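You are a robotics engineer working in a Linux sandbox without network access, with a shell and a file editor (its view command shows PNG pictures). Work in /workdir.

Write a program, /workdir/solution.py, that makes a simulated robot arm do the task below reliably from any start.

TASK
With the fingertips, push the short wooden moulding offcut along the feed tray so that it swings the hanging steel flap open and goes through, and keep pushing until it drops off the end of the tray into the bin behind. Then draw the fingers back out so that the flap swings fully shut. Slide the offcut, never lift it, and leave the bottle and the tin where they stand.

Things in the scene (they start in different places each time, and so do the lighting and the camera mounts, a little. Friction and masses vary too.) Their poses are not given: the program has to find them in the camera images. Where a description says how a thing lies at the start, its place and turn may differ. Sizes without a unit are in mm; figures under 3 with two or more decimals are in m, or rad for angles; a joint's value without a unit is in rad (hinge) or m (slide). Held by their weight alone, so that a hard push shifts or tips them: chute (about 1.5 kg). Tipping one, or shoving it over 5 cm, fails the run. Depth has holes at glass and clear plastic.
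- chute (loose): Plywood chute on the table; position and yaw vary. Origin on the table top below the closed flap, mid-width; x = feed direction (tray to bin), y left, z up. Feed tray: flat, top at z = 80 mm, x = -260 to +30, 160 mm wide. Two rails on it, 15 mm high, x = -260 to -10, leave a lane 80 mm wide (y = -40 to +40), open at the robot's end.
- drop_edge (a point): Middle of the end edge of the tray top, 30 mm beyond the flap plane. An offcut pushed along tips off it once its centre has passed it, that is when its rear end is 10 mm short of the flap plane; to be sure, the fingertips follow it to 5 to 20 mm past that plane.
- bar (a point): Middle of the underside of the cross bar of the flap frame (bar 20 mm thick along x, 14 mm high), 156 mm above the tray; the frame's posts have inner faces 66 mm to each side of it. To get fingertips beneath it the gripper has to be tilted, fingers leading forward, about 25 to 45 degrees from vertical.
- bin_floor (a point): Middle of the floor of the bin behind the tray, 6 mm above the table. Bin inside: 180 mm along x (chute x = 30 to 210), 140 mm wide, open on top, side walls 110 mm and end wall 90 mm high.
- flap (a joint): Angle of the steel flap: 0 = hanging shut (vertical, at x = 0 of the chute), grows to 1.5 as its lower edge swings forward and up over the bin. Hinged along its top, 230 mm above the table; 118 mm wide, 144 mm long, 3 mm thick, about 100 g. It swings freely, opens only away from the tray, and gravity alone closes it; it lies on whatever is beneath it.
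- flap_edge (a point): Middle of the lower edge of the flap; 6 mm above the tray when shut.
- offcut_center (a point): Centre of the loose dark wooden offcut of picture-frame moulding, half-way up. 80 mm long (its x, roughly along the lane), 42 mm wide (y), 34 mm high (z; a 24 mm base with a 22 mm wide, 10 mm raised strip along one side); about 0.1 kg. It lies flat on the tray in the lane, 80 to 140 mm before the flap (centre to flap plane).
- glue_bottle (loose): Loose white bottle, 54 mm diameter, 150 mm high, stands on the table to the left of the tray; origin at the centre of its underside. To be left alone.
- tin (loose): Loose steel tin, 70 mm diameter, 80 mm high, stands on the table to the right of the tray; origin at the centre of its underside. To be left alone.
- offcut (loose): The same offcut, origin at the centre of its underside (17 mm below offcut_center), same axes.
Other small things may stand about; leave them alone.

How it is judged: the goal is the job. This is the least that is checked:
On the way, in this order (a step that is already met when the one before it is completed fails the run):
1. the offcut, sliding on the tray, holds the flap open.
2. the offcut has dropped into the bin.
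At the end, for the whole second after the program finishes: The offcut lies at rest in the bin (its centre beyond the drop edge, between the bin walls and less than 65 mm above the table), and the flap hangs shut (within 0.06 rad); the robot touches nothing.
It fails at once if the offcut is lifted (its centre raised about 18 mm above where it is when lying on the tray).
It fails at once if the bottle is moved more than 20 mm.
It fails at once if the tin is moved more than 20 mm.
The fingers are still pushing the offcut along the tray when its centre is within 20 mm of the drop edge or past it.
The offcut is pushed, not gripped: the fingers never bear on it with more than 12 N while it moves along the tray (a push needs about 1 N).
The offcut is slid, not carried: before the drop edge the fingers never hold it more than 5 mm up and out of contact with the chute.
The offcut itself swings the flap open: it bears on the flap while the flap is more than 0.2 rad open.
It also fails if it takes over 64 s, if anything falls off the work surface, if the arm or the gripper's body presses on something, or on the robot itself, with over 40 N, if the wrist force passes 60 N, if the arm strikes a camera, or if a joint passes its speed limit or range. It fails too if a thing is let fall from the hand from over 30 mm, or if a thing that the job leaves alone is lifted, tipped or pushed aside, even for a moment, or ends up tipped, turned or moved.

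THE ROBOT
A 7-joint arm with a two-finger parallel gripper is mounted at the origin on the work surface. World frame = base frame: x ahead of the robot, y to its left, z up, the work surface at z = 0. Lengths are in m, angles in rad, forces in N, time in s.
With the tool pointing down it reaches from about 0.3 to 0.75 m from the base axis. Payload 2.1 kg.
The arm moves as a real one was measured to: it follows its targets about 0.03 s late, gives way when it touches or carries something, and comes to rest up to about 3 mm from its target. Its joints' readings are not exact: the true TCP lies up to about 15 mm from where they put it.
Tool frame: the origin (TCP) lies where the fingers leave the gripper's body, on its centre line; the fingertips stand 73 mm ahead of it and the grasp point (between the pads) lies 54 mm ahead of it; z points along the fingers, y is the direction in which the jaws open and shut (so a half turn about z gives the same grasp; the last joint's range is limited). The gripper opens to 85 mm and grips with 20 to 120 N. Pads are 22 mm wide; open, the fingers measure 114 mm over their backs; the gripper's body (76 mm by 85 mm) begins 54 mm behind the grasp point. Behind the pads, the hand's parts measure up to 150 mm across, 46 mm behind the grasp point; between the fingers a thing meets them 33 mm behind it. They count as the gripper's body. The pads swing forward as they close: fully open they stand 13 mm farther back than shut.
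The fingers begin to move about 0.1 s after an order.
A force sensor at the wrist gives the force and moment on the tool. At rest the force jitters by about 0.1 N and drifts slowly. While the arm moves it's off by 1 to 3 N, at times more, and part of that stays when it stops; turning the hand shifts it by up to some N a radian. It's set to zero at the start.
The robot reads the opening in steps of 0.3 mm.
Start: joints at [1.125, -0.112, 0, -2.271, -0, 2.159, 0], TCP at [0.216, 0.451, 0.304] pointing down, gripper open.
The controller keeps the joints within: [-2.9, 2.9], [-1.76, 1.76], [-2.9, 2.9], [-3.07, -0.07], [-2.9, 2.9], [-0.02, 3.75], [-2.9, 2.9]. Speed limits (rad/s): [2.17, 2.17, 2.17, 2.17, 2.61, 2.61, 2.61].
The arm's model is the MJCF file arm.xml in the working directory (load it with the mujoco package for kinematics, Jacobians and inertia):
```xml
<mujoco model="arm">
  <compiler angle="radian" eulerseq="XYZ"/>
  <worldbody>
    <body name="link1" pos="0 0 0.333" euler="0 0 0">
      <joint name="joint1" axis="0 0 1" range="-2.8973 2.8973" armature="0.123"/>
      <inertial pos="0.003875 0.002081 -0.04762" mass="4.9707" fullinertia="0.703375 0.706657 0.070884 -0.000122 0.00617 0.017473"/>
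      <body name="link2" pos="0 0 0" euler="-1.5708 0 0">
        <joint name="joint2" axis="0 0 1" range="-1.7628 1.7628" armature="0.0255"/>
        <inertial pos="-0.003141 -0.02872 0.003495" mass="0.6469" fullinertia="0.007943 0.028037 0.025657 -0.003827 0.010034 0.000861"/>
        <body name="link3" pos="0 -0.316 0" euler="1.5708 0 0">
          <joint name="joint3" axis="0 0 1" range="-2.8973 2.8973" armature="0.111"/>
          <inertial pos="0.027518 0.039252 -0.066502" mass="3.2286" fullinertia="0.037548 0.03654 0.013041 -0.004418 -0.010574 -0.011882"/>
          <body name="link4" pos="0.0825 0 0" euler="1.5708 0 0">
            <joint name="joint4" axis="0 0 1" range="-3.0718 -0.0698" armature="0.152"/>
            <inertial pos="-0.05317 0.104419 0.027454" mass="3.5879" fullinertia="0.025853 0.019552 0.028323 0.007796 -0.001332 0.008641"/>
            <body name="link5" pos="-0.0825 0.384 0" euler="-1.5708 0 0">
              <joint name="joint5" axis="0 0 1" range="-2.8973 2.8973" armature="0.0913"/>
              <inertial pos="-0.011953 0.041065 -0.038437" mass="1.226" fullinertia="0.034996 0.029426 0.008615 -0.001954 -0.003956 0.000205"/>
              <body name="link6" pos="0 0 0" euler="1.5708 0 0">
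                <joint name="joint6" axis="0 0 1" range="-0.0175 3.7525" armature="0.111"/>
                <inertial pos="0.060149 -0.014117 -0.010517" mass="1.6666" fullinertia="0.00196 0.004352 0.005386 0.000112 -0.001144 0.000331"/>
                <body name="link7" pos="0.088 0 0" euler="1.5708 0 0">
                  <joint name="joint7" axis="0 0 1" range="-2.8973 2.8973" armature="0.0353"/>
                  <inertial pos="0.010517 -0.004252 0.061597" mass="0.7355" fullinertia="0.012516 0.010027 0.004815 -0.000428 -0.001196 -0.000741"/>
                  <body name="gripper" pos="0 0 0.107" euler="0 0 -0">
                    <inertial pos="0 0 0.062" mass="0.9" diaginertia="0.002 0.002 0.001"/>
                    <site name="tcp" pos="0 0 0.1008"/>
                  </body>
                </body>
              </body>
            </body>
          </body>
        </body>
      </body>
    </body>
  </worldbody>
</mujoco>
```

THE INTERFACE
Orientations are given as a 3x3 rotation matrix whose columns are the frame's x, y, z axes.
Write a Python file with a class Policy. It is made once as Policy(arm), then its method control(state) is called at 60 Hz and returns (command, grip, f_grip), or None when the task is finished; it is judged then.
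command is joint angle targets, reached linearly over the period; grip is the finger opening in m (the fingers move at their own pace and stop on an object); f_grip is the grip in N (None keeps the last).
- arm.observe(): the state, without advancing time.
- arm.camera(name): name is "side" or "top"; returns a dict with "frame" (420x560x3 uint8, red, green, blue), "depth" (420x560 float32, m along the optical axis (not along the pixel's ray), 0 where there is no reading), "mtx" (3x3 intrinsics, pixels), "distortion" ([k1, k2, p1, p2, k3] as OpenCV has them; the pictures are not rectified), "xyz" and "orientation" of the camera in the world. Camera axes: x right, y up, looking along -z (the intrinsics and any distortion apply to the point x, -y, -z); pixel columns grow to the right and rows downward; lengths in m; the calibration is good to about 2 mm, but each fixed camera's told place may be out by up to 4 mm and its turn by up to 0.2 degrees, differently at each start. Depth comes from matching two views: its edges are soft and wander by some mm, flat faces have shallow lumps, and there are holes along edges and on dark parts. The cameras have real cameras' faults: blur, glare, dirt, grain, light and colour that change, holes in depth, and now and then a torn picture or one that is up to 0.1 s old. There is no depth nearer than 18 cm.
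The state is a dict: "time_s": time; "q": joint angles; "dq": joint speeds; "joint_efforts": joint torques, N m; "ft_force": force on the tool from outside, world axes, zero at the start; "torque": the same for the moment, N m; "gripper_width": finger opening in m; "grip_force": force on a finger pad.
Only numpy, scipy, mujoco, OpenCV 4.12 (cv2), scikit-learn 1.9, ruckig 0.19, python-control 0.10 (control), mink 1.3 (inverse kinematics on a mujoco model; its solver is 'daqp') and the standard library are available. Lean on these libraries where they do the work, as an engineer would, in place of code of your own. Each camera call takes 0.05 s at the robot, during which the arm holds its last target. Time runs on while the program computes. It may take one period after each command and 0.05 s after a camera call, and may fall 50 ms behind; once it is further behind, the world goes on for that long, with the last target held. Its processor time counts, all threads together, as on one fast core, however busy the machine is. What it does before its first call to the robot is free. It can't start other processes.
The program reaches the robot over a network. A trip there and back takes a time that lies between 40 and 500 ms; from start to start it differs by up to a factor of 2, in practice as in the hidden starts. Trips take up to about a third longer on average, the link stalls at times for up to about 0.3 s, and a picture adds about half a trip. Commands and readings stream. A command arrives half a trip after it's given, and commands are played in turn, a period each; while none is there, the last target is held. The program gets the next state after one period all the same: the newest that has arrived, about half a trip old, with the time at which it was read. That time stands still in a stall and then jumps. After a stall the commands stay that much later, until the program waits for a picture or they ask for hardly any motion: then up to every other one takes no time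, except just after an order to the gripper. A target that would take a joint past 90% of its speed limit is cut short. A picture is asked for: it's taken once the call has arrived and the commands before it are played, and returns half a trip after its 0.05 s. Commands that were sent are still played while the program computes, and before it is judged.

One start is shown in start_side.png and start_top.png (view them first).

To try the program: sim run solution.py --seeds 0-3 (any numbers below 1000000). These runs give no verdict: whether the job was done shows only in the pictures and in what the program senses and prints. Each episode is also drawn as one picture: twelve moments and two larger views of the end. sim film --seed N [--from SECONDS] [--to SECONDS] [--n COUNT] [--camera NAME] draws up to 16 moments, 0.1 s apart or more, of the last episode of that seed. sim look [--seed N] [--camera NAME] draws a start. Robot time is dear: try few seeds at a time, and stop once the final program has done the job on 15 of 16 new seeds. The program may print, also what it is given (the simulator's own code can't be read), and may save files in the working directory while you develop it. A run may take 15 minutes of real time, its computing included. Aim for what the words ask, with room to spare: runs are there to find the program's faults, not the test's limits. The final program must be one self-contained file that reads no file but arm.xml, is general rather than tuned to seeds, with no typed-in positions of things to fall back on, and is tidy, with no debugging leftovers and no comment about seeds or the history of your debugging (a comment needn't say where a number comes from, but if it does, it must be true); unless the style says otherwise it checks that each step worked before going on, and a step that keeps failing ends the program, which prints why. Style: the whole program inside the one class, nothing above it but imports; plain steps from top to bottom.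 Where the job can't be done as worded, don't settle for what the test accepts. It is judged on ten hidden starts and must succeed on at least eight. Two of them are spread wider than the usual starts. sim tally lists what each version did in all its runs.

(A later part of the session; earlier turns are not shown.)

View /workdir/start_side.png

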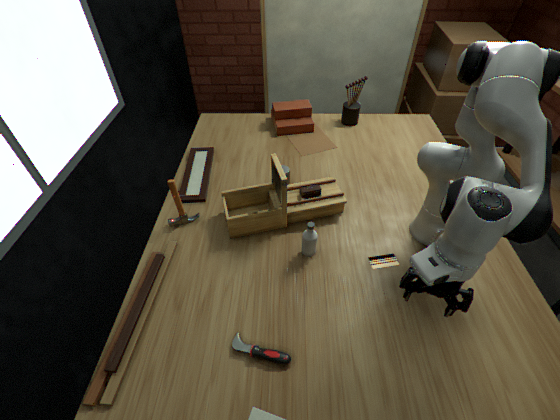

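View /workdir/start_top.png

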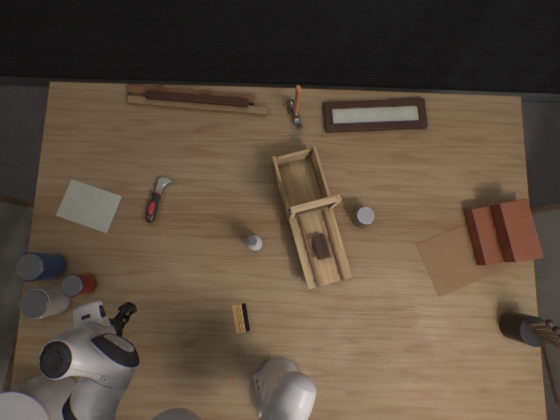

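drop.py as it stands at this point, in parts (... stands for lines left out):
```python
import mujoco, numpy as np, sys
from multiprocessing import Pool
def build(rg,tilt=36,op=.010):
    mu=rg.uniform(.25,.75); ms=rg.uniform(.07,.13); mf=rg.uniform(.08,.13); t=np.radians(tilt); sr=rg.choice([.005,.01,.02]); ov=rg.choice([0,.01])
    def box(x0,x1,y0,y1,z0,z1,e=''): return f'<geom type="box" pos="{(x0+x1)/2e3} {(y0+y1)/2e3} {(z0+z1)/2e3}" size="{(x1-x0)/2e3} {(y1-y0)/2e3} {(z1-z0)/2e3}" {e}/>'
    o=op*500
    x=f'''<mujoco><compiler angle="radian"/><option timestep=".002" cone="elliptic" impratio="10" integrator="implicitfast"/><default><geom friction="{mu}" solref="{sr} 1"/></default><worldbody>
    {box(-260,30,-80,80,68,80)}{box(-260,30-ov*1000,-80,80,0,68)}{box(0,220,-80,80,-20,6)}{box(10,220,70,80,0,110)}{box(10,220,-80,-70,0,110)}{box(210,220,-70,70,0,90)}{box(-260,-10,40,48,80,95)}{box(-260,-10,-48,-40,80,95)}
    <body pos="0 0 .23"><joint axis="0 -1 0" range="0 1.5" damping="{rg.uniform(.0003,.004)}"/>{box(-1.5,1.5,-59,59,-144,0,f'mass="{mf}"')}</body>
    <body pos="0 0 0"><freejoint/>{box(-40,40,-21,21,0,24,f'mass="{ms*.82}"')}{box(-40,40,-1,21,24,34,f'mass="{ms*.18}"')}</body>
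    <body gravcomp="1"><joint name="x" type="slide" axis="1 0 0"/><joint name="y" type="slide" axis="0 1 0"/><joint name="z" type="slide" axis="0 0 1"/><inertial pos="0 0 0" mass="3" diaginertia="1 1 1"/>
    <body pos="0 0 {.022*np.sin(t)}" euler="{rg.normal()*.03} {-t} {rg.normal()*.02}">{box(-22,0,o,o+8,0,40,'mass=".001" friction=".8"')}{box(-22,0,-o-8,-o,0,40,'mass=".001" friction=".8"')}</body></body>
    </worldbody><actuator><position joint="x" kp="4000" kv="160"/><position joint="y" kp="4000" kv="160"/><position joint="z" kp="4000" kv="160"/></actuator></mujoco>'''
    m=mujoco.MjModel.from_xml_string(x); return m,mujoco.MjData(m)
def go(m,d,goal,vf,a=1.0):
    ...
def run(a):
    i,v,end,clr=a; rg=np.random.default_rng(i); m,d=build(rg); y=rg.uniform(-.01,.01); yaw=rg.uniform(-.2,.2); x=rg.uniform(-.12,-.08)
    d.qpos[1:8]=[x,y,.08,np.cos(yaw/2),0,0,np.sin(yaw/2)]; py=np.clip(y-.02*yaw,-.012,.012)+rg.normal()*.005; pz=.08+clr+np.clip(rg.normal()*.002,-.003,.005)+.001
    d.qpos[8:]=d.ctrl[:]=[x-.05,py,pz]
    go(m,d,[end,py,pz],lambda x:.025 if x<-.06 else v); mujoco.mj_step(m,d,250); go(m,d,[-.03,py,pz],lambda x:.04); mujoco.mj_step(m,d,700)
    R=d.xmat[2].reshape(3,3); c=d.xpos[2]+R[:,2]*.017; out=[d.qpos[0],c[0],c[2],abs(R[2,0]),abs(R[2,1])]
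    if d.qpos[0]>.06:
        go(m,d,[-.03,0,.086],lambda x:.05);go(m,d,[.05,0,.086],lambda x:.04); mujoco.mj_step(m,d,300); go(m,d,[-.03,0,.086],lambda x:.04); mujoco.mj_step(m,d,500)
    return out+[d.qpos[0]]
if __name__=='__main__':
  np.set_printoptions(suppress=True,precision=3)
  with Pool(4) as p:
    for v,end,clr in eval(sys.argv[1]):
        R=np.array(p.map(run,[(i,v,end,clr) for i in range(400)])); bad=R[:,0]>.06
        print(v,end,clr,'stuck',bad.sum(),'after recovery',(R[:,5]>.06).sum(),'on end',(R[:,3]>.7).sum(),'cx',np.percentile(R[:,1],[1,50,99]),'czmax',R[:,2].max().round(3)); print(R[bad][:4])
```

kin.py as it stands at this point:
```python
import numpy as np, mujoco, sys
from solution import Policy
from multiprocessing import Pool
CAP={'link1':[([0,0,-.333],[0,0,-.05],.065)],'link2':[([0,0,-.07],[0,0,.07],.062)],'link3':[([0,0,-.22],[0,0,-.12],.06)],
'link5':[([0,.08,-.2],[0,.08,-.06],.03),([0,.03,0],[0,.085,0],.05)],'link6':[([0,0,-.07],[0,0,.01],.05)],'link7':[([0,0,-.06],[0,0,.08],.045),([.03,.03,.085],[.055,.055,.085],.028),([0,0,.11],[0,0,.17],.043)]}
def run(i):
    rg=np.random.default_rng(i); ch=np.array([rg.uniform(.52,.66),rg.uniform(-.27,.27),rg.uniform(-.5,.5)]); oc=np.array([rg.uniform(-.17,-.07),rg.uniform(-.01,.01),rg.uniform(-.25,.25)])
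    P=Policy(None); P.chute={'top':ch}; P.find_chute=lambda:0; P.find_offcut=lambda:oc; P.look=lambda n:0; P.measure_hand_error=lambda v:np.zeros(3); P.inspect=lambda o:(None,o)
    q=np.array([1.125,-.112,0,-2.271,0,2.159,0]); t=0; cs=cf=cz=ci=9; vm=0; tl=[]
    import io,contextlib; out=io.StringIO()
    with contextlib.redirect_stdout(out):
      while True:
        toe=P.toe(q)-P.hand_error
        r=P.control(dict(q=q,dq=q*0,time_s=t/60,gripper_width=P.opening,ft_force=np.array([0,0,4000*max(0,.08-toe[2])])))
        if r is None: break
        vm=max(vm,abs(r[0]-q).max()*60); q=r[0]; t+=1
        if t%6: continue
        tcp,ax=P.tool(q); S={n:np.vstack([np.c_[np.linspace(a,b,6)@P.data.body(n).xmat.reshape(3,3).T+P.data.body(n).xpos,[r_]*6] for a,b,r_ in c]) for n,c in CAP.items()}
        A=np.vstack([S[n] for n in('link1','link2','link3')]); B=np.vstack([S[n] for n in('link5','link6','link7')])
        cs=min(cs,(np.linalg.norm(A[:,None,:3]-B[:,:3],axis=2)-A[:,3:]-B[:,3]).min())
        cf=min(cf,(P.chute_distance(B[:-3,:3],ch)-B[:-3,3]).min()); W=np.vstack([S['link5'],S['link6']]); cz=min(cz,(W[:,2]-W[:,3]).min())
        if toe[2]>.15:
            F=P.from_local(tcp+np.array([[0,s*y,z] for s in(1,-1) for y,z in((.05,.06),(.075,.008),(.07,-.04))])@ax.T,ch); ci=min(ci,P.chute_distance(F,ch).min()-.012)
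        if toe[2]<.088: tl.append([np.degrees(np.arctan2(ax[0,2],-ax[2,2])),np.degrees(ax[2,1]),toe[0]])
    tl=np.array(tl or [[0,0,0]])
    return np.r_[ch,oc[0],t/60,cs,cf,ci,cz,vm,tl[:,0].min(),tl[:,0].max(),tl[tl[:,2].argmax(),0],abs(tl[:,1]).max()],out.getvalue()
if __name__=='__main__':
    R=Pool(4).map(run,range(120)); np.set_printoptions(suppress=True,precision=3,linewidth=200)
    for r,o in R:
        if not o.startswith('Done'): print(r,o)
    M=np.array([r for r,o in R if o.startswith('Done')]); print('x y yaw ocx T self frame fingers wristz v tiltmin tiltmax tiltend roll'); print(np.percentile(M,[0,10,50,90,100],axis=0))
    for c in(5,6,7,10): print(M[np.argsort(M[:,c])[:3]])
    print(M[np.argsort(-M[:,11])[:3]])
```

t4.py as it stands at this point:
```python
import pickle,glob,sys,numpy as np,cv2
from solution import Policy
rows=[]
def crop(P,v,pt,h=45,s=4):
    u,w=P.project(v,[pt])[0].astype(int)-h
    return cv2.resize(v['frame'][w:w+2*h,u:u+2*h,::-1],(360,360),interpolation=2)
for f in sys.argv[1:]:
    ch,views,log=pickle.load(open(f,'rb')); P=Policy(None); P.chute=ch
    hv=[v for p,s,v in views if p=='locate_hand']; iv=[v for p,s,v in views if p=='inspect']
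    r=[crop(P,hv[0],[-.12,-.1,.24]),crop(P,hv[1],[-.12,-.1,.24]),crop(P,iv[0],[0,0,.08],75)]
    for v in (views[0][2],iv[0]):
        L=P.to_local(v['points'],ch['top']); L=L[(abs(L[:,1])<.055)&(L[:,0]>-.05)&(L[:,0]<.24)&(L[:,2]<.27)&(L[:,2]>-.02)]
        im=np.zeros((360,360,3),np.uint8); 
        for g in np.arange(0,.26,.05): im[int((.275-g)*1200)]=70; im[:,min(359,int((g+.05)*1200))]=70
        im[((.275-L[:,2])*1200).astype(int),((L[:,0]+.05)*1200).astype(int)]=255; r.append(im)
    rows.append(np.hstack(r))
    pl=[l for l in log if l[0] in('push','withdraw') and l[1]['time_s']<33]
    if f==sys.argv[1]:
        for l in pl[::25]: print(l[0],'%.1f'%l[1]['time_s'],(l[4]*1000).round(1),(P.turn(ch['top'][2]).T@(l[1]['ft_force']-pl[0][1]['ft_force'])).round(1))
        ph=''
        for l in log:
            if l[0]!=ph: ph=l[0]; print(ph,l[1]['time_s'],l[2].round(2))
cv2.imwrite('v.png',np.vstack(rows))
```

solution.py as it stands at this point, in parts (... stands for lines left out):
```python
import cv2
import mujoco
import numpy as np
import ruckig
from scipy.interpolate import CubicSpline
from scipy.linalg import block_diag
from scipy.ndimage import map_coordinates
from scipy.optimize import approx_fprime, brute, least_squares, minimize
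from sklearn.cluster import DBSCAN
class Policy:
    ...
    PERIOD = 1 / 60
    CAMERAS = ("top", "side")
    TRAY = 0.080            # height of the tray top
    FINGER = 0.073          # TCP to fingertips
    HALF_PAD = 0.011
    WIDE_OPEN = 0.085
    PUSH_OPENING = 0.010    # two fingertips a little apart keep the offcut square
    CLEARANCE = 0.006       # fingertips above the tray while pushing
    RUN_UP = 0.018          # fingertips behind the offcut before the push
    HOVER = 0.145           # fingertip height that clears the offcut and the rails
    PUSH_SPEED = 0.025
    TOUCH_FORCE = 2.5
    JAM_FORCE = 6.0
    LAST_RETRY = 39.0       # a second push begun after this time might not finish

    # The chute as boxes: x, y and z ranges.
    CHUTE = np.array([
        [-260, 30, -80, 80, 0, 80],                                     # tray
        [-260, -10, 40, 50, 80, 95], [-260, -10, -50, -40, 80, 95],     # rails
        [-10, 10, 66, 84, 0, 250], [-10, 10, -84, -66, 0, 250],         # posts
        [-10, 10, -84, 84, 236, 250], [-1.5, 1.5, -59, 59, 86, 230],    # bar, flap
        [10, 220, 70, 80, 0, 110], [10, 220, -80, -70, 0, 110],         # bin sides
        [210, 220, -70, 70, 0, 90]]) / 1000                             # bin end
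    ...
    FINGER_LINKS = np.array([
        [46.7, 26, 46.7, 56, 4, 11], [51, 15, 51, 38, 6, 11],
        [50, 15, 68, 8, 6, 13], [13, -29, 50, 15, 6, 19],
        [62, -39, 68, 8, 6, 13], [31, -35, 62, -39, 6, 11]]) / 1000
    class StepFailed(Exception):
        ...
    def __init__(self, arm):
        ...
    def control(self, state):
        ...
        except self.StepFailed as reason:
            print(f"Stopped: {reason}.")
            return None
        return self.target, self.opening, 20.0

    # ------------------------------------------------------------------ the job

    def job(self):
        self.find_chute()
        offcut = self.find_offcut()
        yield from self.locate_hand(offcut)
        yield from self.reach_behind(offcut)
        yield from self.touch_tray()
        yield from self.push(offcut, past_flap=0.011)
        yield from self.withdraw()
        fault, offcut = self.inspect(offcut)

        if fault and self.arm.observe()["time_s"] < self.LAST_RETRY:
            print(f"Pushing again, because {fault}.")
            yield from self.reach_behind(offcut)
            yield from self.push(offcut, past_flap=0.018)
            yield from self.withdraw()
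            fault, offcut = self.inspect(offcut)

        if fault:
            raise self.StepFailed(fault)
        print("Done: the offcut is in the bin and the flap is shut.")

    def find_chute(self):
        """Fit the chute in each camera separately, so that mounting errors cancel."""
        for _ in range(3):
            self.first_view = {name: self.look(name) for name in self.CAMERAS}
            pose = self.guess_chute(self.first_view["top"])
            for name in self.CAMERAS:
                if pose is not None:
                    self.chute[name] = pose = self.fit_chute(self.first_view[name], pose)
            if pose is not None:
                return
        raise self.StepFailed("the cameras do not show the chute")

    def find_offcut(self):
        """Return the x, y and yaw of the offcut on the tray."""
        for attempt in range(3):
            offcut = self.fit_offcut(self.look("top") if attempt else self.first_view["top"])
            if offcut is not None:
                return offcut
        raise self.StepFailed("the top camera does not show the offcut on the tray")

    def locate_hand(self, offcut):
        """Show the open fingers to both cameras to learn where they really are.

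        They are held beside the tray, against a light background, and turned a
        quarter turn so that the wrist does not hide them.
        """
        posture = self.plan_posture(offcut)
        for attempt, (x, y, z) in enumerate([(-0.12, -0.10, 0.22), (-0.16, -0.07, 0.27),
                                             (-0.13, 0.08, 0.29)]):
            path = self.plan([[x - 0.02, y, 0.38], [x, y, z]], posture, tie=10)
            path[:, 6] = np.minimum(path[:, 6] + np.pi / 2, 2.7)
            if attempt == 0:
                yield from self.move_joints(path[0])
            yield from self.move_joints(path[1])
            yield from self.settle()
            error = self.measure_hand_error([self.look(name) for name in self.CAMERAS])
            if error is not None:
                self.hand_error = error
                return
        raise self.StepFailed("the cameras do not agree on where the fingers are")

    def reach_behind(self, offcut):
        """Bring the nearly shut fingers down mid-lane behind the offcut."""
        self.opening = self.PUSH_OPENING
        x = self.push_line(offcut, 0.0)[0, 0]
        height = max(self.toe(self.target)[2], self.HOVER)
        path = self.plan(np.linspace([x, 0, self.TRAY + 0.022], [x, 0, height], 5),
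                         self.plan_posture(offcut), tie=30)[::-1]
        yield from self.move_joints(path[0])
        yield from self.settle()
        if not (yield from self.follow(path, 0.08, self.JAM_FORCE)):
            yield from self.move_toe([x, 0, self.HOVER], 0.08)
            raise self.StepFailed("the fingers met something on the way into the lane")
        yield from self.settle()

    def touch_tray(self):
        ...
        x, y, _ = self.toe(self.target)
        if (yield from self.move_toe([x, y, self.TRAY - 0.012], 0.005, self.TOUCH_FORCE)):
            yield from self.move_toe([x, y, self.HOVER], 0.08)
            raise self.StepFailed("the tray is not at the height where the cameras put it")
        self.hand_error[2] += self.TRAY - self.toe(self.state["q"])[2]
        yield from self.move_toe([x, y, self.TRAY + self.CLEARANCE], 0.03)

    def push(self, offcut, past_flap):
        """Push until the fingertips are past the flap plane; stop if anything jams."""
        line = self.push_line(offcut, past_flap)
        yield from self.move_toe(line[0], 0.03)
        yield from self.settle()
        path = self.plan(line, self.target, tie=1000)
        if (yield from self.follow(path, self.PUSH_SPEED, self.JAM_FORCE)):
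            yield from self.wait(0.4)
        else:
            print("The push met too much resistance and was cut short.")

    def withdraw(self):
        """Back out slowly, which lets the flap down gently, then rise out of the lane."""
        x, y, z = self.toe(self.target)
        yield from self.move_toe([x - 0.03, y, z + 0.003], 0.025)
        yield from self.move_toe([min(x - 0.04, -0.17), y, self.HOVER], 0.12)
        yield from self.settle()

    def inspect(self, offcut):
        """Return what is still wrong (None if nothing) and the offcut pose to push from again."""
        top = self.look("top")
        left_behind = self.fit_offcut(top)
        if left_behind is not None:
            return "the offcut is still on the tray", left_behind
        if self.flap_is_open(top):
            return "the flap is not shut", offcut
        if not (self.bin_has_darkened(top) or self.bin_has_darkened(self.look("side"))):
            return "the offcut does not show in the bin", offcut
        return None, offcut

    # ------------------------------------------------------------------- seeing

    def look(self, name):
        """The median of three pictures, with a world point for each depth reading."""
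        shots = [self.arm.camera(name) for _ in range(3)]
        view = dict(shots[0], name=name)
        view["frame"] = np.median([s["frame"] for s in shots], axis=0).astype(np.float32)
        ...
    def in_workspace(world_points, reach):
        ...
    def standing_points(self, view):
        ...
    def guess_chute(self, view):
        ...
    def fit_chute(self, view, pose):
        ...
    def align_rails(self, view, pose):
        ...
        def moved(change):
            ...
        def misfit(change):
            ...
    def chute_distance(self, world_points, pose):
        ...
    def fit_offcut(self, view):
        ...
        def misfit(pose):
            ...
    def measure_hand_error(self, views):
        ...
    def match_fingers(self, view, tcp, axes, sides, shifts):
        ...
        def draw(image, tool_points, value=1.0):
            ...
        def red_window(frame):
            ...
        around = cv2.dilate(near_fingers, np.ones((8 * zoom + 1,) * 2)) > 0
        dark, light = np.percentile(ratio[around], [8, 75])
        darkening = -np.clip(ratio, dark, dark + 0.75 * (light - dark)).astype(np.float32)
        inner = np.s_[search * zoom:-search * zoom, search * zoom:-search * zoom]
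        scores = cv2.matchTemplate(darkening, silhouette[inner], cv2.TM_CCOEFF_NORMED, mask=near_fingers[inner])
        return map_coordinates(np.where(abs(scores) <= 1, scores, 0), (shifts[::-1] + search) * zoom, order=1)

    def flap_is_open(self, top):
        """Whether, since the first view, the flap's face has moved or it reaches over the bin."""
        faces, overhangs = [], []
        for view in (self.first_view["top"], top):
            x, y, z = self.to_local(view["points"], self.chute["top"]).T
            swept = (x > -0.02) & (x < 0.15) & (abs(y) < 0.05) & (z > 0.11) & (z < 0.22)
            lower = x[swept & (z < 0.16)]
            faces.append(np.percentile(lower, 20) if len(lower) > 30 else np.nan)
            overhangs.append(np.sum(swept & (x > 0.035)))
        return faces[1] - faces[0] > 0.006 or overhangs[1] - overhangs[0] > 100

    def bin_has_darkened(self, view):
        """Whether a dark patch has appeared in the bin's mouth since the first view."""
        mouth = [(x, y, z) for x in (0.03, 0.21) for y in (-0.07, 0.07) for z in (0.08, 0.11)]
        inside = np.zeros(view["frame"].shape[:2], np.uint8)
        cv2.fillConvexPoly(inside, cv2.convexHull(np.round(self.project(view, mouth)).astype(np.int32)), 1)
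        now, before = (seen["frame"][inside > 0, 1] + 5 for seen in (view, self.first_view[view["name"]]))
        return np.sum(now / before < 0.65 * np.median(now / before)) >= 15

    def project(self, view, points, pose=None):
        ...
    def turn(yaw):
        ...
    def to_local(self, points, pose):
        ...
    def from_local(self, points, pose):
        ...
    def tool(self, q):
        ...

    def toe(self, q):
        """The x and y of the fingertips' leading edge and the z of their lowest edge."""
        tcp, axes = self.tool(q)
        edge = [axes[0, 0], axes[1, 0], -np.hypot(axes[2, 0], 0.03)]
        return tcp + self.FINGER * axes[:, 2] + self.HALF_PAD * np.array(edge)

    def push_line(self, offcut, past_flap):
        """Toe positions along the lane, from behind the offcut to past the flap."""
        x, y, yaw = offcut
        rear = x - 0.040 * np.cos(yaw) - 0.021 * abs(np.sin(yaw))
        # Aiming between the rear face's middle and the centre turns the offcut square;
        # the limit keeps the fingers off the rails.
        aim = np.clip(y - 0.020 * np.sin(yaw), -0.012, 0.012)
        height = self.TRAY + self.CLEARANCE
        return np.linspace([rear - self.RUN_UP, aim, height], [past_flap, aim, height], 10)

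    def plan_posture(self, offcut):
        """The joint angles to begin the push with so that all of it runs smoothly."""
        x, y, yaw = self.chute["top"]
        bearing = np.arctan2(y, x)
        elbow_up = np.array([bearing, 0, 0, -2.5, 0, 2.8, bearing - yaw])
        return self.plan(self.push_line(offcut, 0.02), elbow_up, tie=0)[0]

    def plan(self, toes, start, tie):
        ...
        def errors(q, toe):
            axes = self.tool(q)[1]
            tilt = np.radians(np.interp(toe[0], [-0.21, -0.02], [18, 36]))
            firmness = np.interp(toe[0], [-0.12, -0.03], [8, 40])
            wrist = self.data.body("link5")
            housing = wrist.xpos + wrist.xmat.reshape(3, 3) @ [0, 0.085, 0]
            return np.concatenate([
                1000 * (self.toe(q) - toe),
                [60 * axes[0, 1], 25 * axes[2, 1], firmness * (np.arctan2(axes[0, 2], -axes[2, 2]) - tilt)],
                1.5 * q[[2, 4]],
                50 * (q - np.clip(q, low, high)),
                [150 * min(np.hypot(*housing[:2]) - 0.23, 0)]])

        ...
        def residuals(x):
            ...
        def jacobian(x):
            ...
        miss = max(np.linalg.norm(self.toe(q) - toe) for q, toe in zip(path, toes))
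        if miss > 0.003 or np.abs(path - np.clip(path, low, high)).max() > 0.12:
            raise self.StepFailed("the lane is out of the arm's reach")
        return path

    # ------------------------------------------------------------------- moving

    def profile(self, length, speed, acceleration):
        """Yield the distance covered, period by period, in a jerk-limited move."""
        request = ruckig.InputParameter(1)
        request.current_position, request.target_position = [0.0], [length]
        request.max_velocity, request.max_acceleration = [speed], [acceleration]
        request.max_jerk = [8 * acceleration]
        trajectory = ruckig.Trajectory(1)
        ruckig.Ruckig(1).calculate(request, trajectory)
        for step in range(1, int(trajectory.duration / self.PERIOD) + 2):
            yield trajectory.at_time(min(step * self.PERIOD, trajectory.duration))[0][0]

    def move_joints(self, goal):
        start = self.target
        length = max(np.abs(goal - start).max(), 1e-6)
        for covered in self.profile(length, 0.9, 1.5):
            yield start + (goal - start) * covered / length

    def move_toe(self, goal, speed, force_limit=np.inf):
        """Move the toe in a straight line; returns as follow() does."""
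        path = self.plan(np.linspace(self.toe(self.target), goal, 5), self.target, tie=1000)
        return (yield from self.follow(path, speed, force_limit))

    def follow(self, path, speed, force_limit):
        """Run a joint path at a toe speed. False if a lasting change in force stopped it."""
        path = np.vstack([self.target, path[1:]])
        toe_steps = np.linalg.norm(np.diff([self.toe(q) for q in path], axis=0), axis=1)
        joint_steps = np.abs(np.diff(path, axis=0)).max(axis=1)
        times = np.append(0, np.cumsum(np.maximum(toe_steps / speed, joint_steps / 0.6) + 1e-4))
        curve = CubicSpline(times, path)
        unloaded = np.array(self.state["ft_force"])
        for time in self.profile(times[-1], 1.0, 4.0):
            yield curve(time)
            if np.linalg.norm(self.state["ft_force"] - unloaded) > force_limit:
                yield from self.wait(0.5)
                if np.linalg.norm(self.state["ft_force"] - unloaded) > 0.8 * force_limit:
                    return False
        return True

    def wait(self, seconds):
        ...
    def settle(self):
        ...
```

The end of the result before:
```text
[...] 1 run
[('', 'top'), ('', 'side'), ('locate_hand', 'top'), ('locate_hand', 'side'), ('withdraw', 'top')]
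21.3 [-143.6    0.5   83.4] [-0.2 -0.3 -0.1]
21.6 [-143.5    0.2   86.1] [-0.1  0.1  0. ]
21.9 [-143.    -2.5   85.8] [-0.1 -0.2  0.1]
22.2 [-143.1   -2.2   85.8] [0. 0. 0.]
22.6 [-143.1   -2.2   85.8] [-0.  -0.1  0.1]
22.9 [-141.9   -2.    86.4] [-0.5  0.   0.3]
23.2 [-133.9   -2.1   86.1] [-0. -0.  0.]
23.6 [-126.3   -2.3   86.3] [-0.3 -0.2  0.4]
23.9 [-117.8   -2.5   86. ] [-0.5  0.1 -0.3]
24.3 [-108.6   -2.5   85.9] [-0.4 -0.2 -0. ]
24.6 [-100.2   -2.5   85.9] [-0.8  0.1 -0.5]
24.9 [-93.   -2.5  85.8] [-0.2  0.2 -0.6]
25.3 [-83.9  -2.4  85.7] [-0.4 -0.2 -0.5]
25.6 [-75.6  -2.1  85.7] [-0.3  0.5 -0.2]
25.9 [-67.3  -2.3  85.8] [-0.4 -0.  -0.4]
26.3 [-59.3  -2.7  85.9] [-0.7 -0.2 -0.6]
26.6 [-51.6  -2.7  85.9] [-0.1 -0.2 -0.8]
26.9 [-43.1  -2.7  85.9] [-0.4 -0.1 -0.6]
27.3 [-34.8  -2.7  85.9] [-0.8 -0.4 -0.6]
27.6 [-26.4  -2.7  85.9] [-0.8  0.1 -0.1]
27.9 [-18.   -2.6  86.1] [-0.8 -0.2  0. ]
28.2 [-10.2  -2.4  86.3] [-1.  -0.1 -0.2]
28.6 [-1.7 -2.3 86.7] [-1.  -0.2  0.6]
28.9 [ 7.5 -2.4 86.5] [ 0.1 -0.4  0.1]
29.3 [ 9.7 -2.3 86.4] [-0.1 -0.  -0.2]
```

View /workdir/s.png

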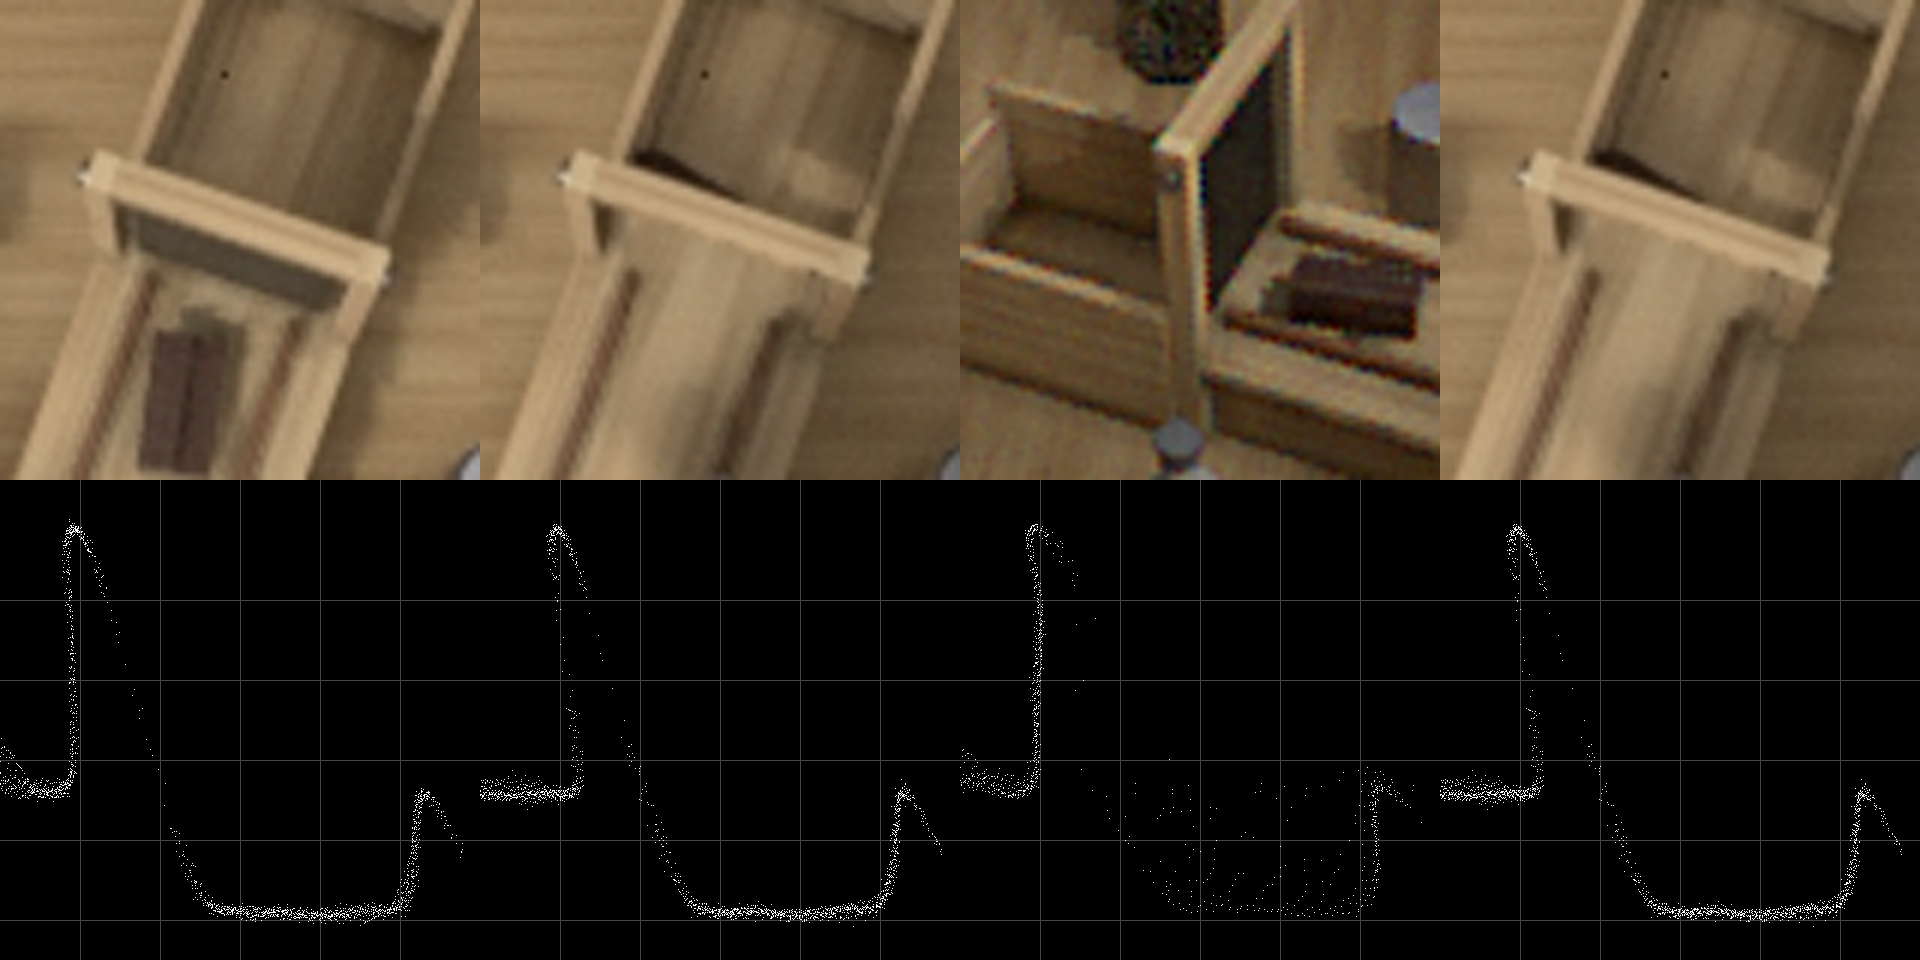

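```bash
cd /workdir; a=$(sim film --seed 100 --from 23.5 --to 29 --n 12 --camera top | cut -d' ' -f2); b=$(sim film --seed 102 --from 22 --to 28.6 --n 12 --camera top| cut -d' ' -f2); python - $a $b <<'E'
import cv2,numpy as np,sys
def tiles(f,y,x):
    im=cv2.imread(f); print(im.shape); return [cv2.resize(im[r*225+y:r*225+y+42,c*300+x:c*300+x+38],None,fx=8,fy=8,interpolation=2) for r in range(3) for c in range(4)]
t=tiles(sys.argv[1],80,130)+tiles(sys.argv[2],102,123)
cv2.imwrite('z.png',np.clip(np.vstack([np.hstack(t[i:i+6]) for i in range(0,24,6)])*1.4,0,255).astype(np.uint8))
E
```

View /workdir/z.png

```text
(675, 1200, 3)
(675, 1200, 3)
```

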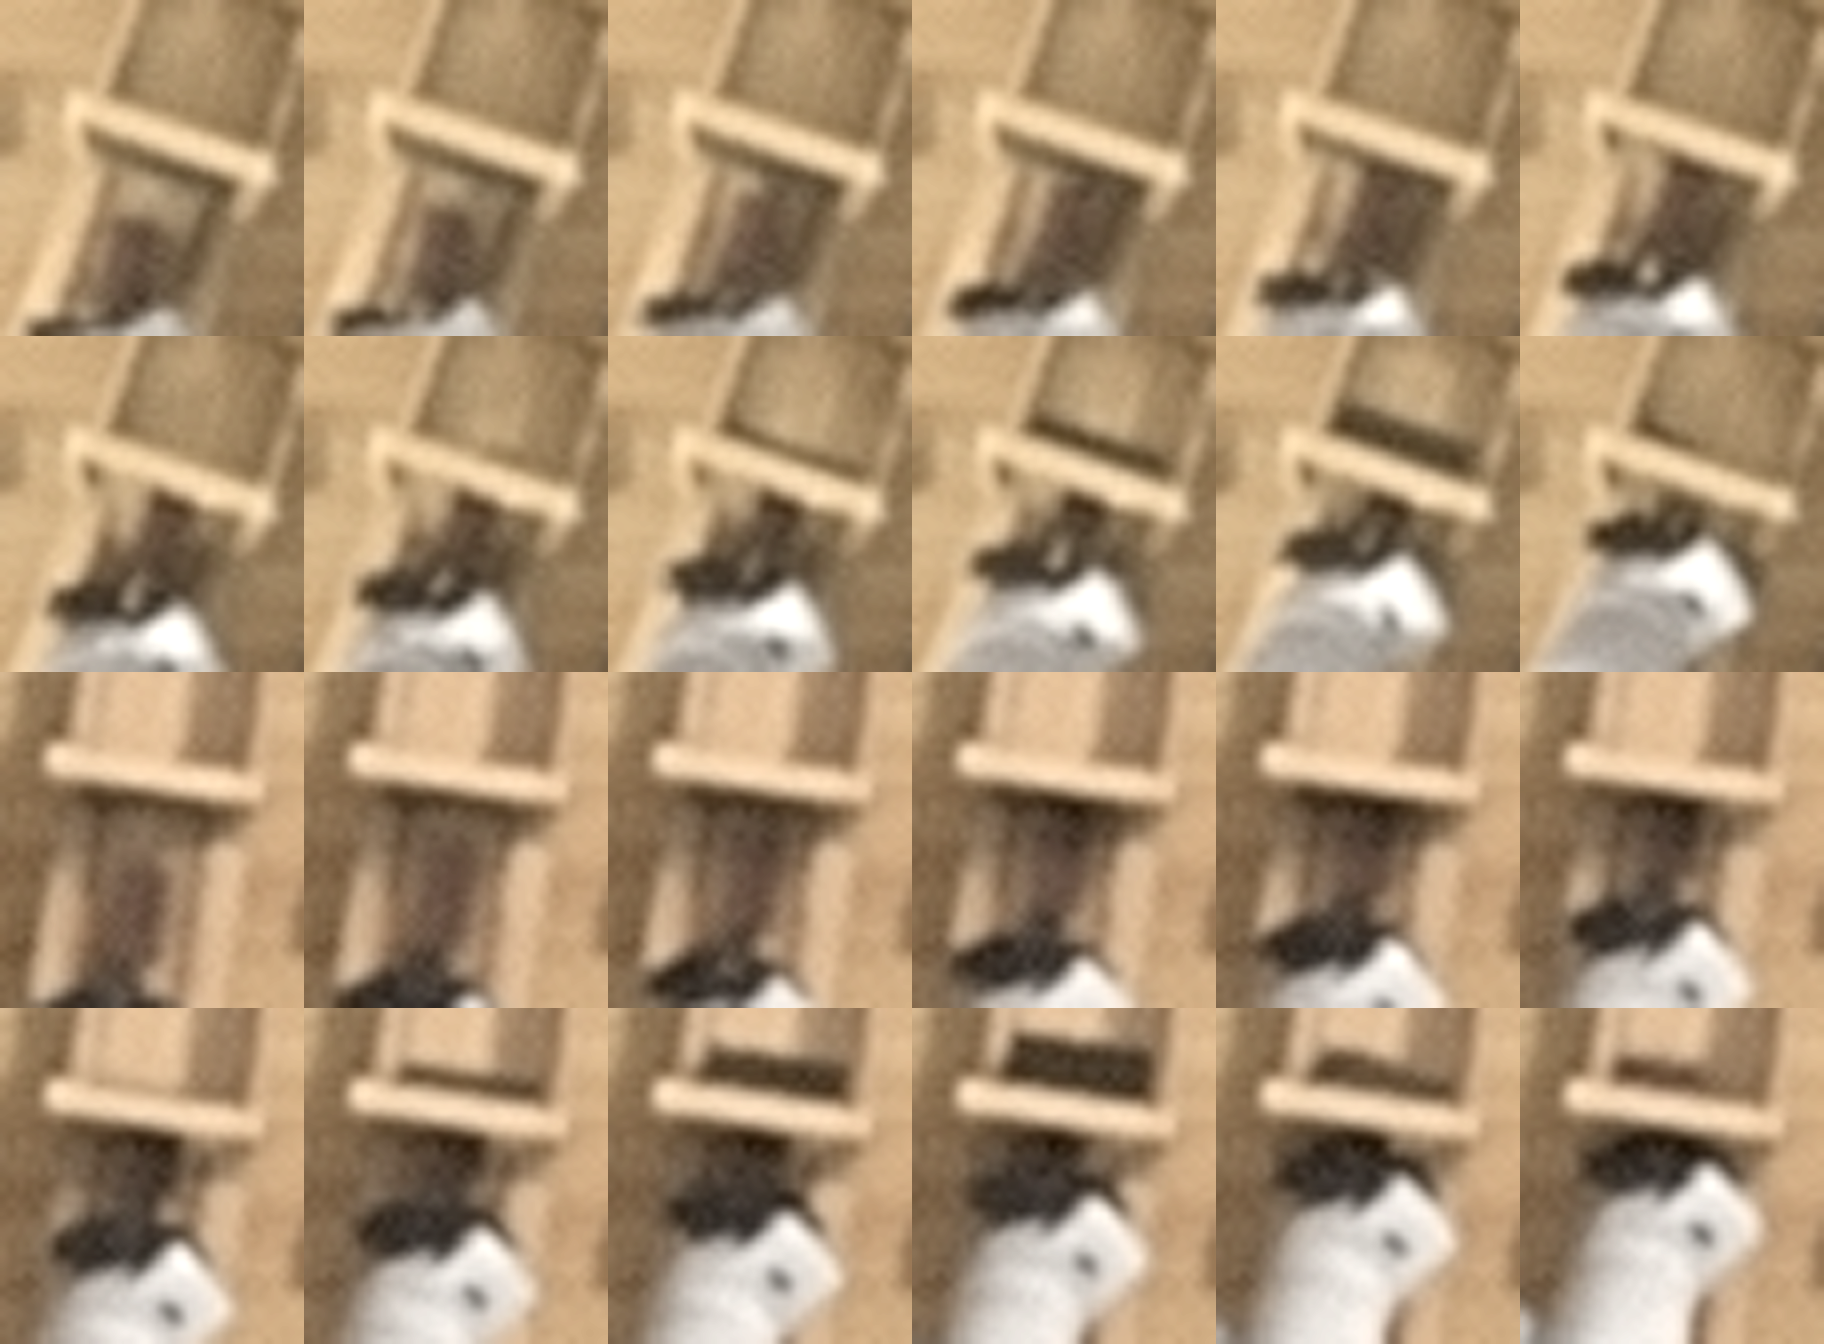

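```bash
cd /workdir; python - <<'E'
s=open('drop.py').read()
s=s.replace("mu=rg.uniform(.25,.75)","mu=rg.uniform(.2,.9); muf=rg.uniform(.2,1.); dr=rg.uniform(.3,1); cone=rg.integers(2); dm=10**rg.uniform(-4,-2.2); fm=rg.uniform(.6,1.3)").replace("rg.choice([.005,.01,.02])","rg.choice([.004,.008,.02])").replace("rg.choice([0,.01])","rg.choice([0,.01,.03])")
s=s.replace('cone="elliptic" impratio="10"','cone="{("elliptic","pyramidal")[cone]}" impratio="{(10,1)[cone]}"').replace('solref="{sr} 1"','solref="{sr/dr} {dr}"').replace("{rg.uniform(.0003,.004)}","{dm}").replace('''f'mass="{mf}"\'''','''f'mass="{mf}" friction="{muf}" priority="1"\'''')
s=s.replace("return m,mujoco.MjData(m)","return m,mujoco.MjData(m),[mu,muf,dr,cone,dm*100,sr*10,ov*10,ms,mf]").replace("m,d=build(rg)","m,d,par=build(rg)").replace("return out+[d.qpos[0]]","return out+[d.qpos[0],abs(R[1,0])]+par")
s=s.replace("print(R[bad][:4])","sd=R[:,6]>.4; print('   sideways',sd.sum(),R[sd,7:].mean(0),'all',R[:,7:].mean(0),'stuck',R[bad,7:].mean(0))")
open('drop.py','w').write(s)
E
time python drop.py "[(v,.015,.006) for v in (.008,.025,.06,.12,.2)]" 2>&1 | grep -v -i -E "warn|ret = "
```

```text
  print(v,end,clr,'stuck',bad.sum(),'after recovery',(R[:,5]>.06).sum(),'on end',(R[:,3]>.7).sum(),'cx',np.percentile(R[:,1],[1,50,99]),'czmax',R[:,2].max().round(3)); sd=R[:,6]>.4; print('   sideways',sd.sum(),R[sd,7:].mean(0),'all',R[:,7:].mean(0),'stuck',R[bad,7:].mean(0))
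0.008 0.015 0.006 stuck 7 after recovery 6 on end 362 cx [0.044 0.049 0.129] czmax 0.051
   sideways 18 [0.509 0.586 0.517 0.667 0.128 0.051 0.117 0.099 0.094] all [0.577 0.621 0.657 0.482 0.156 0.102 0.143 0.101 0.105] stuck [0.736 0.502 0.703 0.    0.326 0.097 0.2   0.088 0.103]
0.025 0.015 0.006 stuck 21 after recovery 9 on end 380 cx [0.044 0.048 0.124] czmax 0.096
   sideways 10 [0.518 0.56  0.571 0.7   0.119 0.052 0.07  0.092 0.099] all [0.577 0.621 0.657 0.482 0.156 0.102 0.143 0.101 0.105] stuck [0.703 0.503 0.649 0.143 0.23  0.063 0.167 0.096 0.111]
0.06 0.015 0.006 stuck 14 after recovery 6 on end 388 cx [0.044 0.048 0.123] czmax 0.096
   sideways 7 [0.482 0.557 0.553 0.571 0.13  0.04  0.114 0.102 0.099] all [0.577 0.621 0.657 0.482 0.156 0.102 0.143 0.101 0.105] stuck [0.686 0.507 0.661 0.143 0.197 0.06  0.171 0.096 0.102]
0.12 0.015 0.006 stuck 6 after recovery 1 on end 369 cx [0.043 0.05  0.126] czmax 0.095
   sideways 13 [0.517 0.672 0.596 0.538 0.126 0.04  0.077 0.104 0.107] all [0.577 0.621 0.657 0.482 0.156 0.102 0.143 0.101 0.105] stuck [0.728 0.604 0.711 0.5   0.128 0.047 0.083 0.097 0.1  ]
0.2 0.015 0.006 stuck 0 after recovery 0 on end 360 cx [0.045 0.053 0.131] czmax 0.049
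   sideways 16 [0.522 0.582 0.66  0.438 0.112 0.045 0.094 0.102 0.098] all [0.577 0.621 0.657 0.482 0.156 0.102 0.143 0.101 0.105] stuck [nan nan nan nan nan nan nan nan nan]

real	1m4.248s
user	4m1.257s
sys	0m0.302s
```

```bash
cd /workdir; python - <<'E'
s=open('drop.py').read()
s=s.replace("i,v,end,clr=a","i,v,end,clr,acc=a").replace("if x<-.06 else v)","if x<-.06 else v,acc)").replace("for v,end,clr in","for v,end,clr,acc in").replace("(i,v,end,clr) for i in range(400)","(i,v,end,clr,acc) for i in range(1000,2200)").replace("print(v,end,clr,","print(v,end,clr,acc,")
s=s.replace("sd.sum(),R[sd,7:].mean(0),'all',R[:,7:].mean(0),'stuck',R[bad,7:].mean(0))","sd.sum(),'near',(sd&(R[:,1]<.07)).sum(),'stuck sideways',(sd&bad).sum(),'high',(R[:,2]>.065).sum())")
open('drop.py','w').write(s)
E
time python drop.py "[(.025,.011,.006,1),(.12,.015,.006,1),(.16,.015,.006,1),(.2,.010,.006,1),(.2,.018,.006,1),(.25,.018,.006,1.5),(.3,.018,.006,2),(.36,.018,.006,2.5)]" 2>&1
```

```text
0.025 0.011 0.006 1 stuck 37 after recovery 19 on end 1134 cx [0.044 0.049 0.126] czmax 0.097
   sideways 33 near 8 stuck sideways 3 high 2
0.12 0.015 0.006 1 stuck 12 after recovery 5 on end 1099 cx [0.044 0.051 0.121] czmax 0.096
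   sideways 48 near 3 stuck sideways 1 high 1
0.16 0.015 0.006 1 stuck 11 after recovery 5 on end 1083 cx [0.044 0.053 0.127] czmax 0.096
   sideways 45 near 4 stuck sideways 1 high 1
0.2 0.01 0.006 1 stuck 23 after recovery 9 on end 1136 cx [0.044 0.05  0.117] czmax 0.097
   sideways 32 near 7 stuck sideways 4 high 3
0.2 0.018 0.006 1 stuck 7 after recovery 3 on end 1088 cx [0.045 0.059 0.128] czmax 1.83
   sideways 44 near 2 stuck sideways 0 high 2
0.25 0.018 0.006 1.5 stuck 9 after recovery 3 on end 1071 cx [0.046 0.069 0.136] czmax 0.054
   sideways 46 near 6 stuck sideways 1 high 0
0.3 0.018 0.006 2 stuck 3 after recovery 1 on end 942 cx [0.052 0.075 0.144] czmax 0.054
   sideways 37 near 7 stuck sideways 2 high 0
0.36 0.018 0.006 2.5 stuck 4 after recovery 2 on end 787 cx [0.056 0.083 0.152] czmax 2.81
   sideways 77 near 9 stuck sideways 1 high 1

real	3m28.431s
user	13m32.156s
sys	0m0.888s
```

```bash
cd /workdir; cp solution.py v3.py; python - <<'E'
s=open('solution.py').read()
def between(a,b,new):
    global s
    i=s.index(a); j=s.index(b,i); s=s[:i]+new+s[j:]
def rep(a,b):
    global s
    assert s.count(a)==1,a; s=s.replace(a,b)
between("    def job(self):","    def find_chute",'''    def job(self):
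        self.find_chute()
        offcut = self.find_offcut()
        posture = self.plan_posture(offcut)
        yield from self.locate_hand(posture)
        yield from self.reach_behind(offcut, posture)
        yield from self.touch_tray()
        yield from self.push(offcut)
        yield from self.withdraw()
        fault, left_on_tray = self.inspect()

        if fault and self.arm.observe()["time_s"] < self.LAST_RETRY:
            print(f"Trying again, because {fault}.")
            if left_on_tray is None:
                yield from self.nudge_flap()
            else:
                yield from self.reach_behind(left_on_tray, posture)
                yield from self.push(left_on_tray)
            yield from self.withdraw()
            fault, _ = self.inspect()

        if fault:
            raise self.StepFailed(fault)
        print("Done: the offcut is in the bin and the flap is shut.")

''')
rep("def locate_hand(self, offcut):","def locate_hand(self, posture):")
rep('''        """
        posture = self.plan_posture(offcut)
''','''        """
''')
rep("def reach_behind(self, offcut):","def reach_behind(self, offcut, posture):")
rep("""height], 5),
                         self.plan_posture(offcut), tie=30)""","height], 5), posture, tie=30)")
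rep("    PUSH_SPEED = 0.025\n","""    PUSH_SPEED = 0.025
    STROKE_SPEED = 0.27
    STROKE_START = -0.055   # fingertip x at which the offcut has begun to open the flap
    STROKE_END = 0.017
""")
rep("LAST_RETRY = 39.0       # a second push begun","LAST_RETRY = 45.0       # a second try begun")
between("    def push(self","    def withdraw",'''    def push(self, offcut):
        """Ease the offcut into the flap, feeling for jams, then push it briskly over the edge.

        An offcut that creeps over lands on end against the tray, where it can prop
        the flap open; a brisk one lands farther out, where the flap swings above it.
        """
        line = self.push_line(offcut, self.STROKE_START)
        yield from self.move_toe(line[0], 0.03)
        yield from self.settle()
        if line[0, 0] < self.STROKE_START:
            path = self.plan(line, self.target, tie=1000)
            if not (yield from self.follow(path, self.PUSH_SPEED, self.JAM_FORCE)):
                print("The push met too much resistance and was cut short.")
                return
        yield from self.move_toe([self.STROKE_END, *line[-1, 1:]], self.STROKE_SPEED, ramp=0.125)
        yield from self.wait(0.6)

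    def nudge_flap(self):
        """Reach slowly past the drop edge to lift the flap off an offcut caught under it."""
        height = self.TRAY + self.CLEARANCE
        if (yield from self.move_toe([-0.02, 0, height], 0.12, self.JAM_FORCE)):
            yield from self.move_toe([0.046, 0, height], self.PUSH_SPEED, self.JAM_FORCE)
            yield from self.wait(0.4)

''')
rep("self.move_toe([x - 0.03, y, z + 0.003], 0.025)","self.move_toe([min(x, 0) - 0.015, y, z + 0.003], 0.03)")
between("    def inspect","    # ------------------------------------------------------------------- seeing",'''    def inspect(self):
        """Return what is still wrong and the offcut's pose if it is on the tray; else None for each."""
        views = [self.look(name) for name in self.CAMERAS]
        left_on_tray = self.fit_offcut(views[0])
        if left_on_tray is not None:
            return "the offcut is still on the tray", left_on_tray
        if any(self.flap_has_moved(view) for view in views):
            return "the flap is not shut", None
        if not any(self.bin_has_darkened(view) for view in views):
            return "the offcut does not show in the bin", None
        return None, None

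''')
between("    def flap_is_open","    def bin_has",'''    def flap_has_moved(self, view):
        """Whether the flap's lower half stands farther forward than in the first view."""
        faces = []
        for seen in (self.first_view[view["name"]], view):
            x, y, z = self.to_local(seen["points"], self.chute[view["name"]]).T
            faces.append(x[(x > -0.02) & (x < 0.12) & (abs(y) < 0.05) & (z > 0.10) & (z < 0.16)])
        before, now = faces
        if len(before) < 40:    # this camera sees the flap edge-on
            return False
        return len(now) < 10 or np.percentile(now, 25) - np.percentile(before, 25) > 0.006

''')
rep("def push_line(self, offcut, past_flap):","def push_line(self, offcut, end):")
rep("from behind the offcut to past the flap.","from behind the offcut to x = end.")
rep("[past_flap, aim, height]","[end, aim, height]")
rep("self.push_line(offcut, 0.0)[0, 0]","self.push_line(offcut, self.STROKE_END)[0, 0]")
rep("self.push_line(offcut, 0.02)","self.push_line(offcut, self.STROKE_END)")
rep("def profile(self, length, speed, acceleration):","def profile(self, length, speed, ramp):")
rep("in a jerk-limited move.","in a jerk-limited move.\n\n        The acceleration is at most speed / ramp.\n        ")
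rep("[speed], [acceleration]","[speed], [speed / ramp]")
rep("[8 * acceleration]","[2 * speed / ramp ** 2]")
rep("self.profile(length, 0.9, 1.5)","self.profile(length, 0.9, 0.5)")
rep("goal, speed, force_limit=np.inf):","goal, speed, force_limit=np.inf, ramp=0.25):")
rep("self.follow(path, speed, force_limit))","self.follow(path, speed, force_limit, ramp))")
rep("def follow(self, path, speed, force_limit):","def follow(self, path, speed, force_limit, ramp=0.25):")
rep("joint_steps / 0.6","joint_steps / 1.2")
rep("times[-1], 1.0, 4.0","times[-1], 1.0, ramp")
rep("[-0.21, -0.02], [18, 36]","[-0.21, -0.04, 0.02, 0.045], [18, 35, 38, 44]")
open('solution.py','w').write(s)
k=open('kin.py').read().replace("P.inspect=lambda o:(None,o)","ans=[(None,None)]+{'ok':[],'flap':[('f',None)],'tray':[('t',np.array([rg.uniform(-.1,0),0,.1]))]}[sys.argv[1]]; P.inspect=ans.pop; P.arm=type('A',(),{'observe':lambda s:{'time_s':0}})()").replace("if not o.startswith('Done')","if 'Done' not in o").replace("o.startswith('Done')","'Done' in o").replace("if t%6","if t%3")
open('kin.py','w').write(k)
h=open('hook.txt').read().replace("[s.chute['top'].round(3),a[0].round(3)] if n=='locate_hand'","[s.chute['top'].round(3),a[0].round(3)] if n=='push'").replace("'push','withdraw')","'push','nudge_flap','withdraw')")
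open('hook.txt','w').write(h)
E
cat > t9.py <<'E'
import pickle,glob,sys,numpy as np
from solution import Policy
for f in sys.argv[1:]:
    ch,views,log=pickle.load(open(f,'rb')); P=Policy(None); P.chute=ch; P.first_view={'top':views[0][2],'side':views[1][2]}
    for n in P.CAMERAS:
        r=[]
        for p,s,v in views:
            if v['name']!=n or p=='push': continue
            x,y,z=P.to_local(v['points'],ch[n]).T; l=x[(x>-.02)&(x<.12)&(abs(y)<.05)&(z>.1)&(z<.16)]
            r.append('%s n%d %.1f %s'%(p[:4],len(l),np.percentile(l,25)*1000 if len(l) else 0,'OPEN' if P.flap_has_moved(v) else ''))
        print(f[-13:-4],n,r)
E
python t9.py data/old/r*.pkl data/r*.pkl; for m in ok flap tray; do OMP_NUM_THREADS=1 python kin.py $m | head -n -15; done
```

```text
5528_5144 top [' n65 -5.4 ', 'loca n65 -4.9 ', 'loca n66 -4.7 ', 'loca n65 -5.1 ', 'touc n71 -4.9 ', 'insp n74 -6.1 ']
5528_5144 side [' n110 -3.2 ', 'loca n95 -1.8 ', 'loca n105 -2.2 ', 'loca n97 -2.3 ', 'touc n101 -0.8 ', 'insp n106 -1.3 ']
5802_6173 top [' n97 -3.8 ', 'loca n107 -3.9 ', 'loca n112 -4.1 ', 'insp n108 -3.8 ']
5802_6173 side [' n65 2.3 ', 'loca n69 1.9 ', 'loca n74 2.2 ']
5952_2990 top [' n79 -0.8 ', 'loca n70 -1.7 ', 'insp n95 -1.1 ']
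5952_2990 side [' n36 -9.2 ', 'loca n39 -10.4 ']
6094_3919 top [' n143 -2.6 ', 'loca n134 -1.6 ', 'insp n141 -3.1 ', 'insp n138 -2.2 ', 'insp n141 -2.9 ', 'insp n149 -2.6 ']
6094_3919 side [' n113 -3.8 ', 'loca n114 -3.2 ']
6096_3453 top [' n122 -4.0 ', 'loca n119 -3.8 ', 'insp n134 -3.9 ', 'insp n129 -4.1 ', 'insp n131 -4.5 ', 'insp n127 -5.6 ', 'insp n135 -4.3 ']
6096_3453 side [' n120 -3.0 ', 'loca n106 -2.8 ']
6107_6470 top [' n76 -6.5 ', 'loca n76 -6.5 ', 'touc n80 -5.6 ', 'insp n84 -4.8 ']
6107_6470 side [' n64 -3.0 ', 'loca n67 -3.2 ', 'touc n72 -3.2 ']
6467_5042 top [' n107 -5.2 ', 'loca n106 -4.4 ', 'with n48 7.7 OPEN']
6467_5042 side [' n140 -3.2 ', 'loca n146 -3.2 ']
x y yaw ocx T self frame fingers wristz v tiltmin tiltmax tiltend roll
[[ 0.521 -0.27  -0.48  -0.169 24.767  0.049  0.027  0.048  0.187  0.9   -6.549 34.938 34.938  0.063]
 [ 0.542 -0.204 -0.406 -0.162 25.955  0.089  0.031  0.056  0.194  0.9    9.722 36.669 36.669  0.453]
 [ 0.601  0.022  0.009 -0.123 27.658  0.128  0.034  0.058  0.21   0.9   16.358 37.863 37.863  1.432]
 [ 0.65   0.215  0.33  -0.081 29.473  0.168  0.036  0.06   0.25   1.039 26.206 38.554 38.554  3.046]
 [ 0.66   0.266  0.481 -0.071 30.15   0.205  0.036  0.062  0.289  1.313 31.122 38.81  38.81   8.837]]
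x y yaw ocx T self frame fingers wristz v tiltmin tiltmax tiltend roll
[[ 0.521 -0.27  -0.48  -0.169 34.783  0.046  0.006  0.048  0.163  0.9   -6.549 36.913 36.913  0.214]
 [ 0.542 -0.204 -0.406 -0.162 35.967  0.089  0.013  0.056  0.173  0.9    9.722 40.256 40.256  0.743]
 [ 0.601  0.022  0.009 -0.123 37.658  0.128  0.017  0.058  0.193  0.9   16.358 42.881 42.881  1.563]
 [ 0.65   0.215  0.33  -0.081 39.49   0.168  0.019  0.06   0.243  1.054 26.206 43.565 43.565  3.862]
 [ 0.66   0.266  0.481 -0.071 40.167  0.205  0.019  0.062  0.285  1.313 31.122 43.792 43.792  8.837]]
[ 0.582  0.037  0.408 -0.145 28.85   0.101  0.027  0.058  0.276  1.194 13.14  34.938 34.938  2.19 ] Trying again, because t.
Stopped: the lane is out of the arm's reach.

x y yaw ocx T self frame fingers wristz v tiltmin tiltmax tiltend roll
[[ 0.521 -0.27  -0.48  -0.169 36.033  0.047  0.029  0.046  0.186  0.9   -6.549 36.205 35.813  0.129]
 [ 0.542 -0.207 -0.406 -0.162 37.96   0.086  0.031  0.056  0.192  0.9    9.683 36.918 36.738  0.503]
 [ 0.601  0.021  0.006 -0.123 39.833  0.128  0.034  0.058  0.21   0.9   16.382 37.887 37.861  1.518]
 [ 0.65   0.215  0.325 -0.081 42.287  0.169  0.036  0.06   0.248  1.114 26.066 38.717 38.547  3.078]
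 [ 0.66   0.266  0.481 -0.071 42.983  0.205  0.036  0.062  0.289  1.313 31.122 38.935 38.81   8.837]]
```

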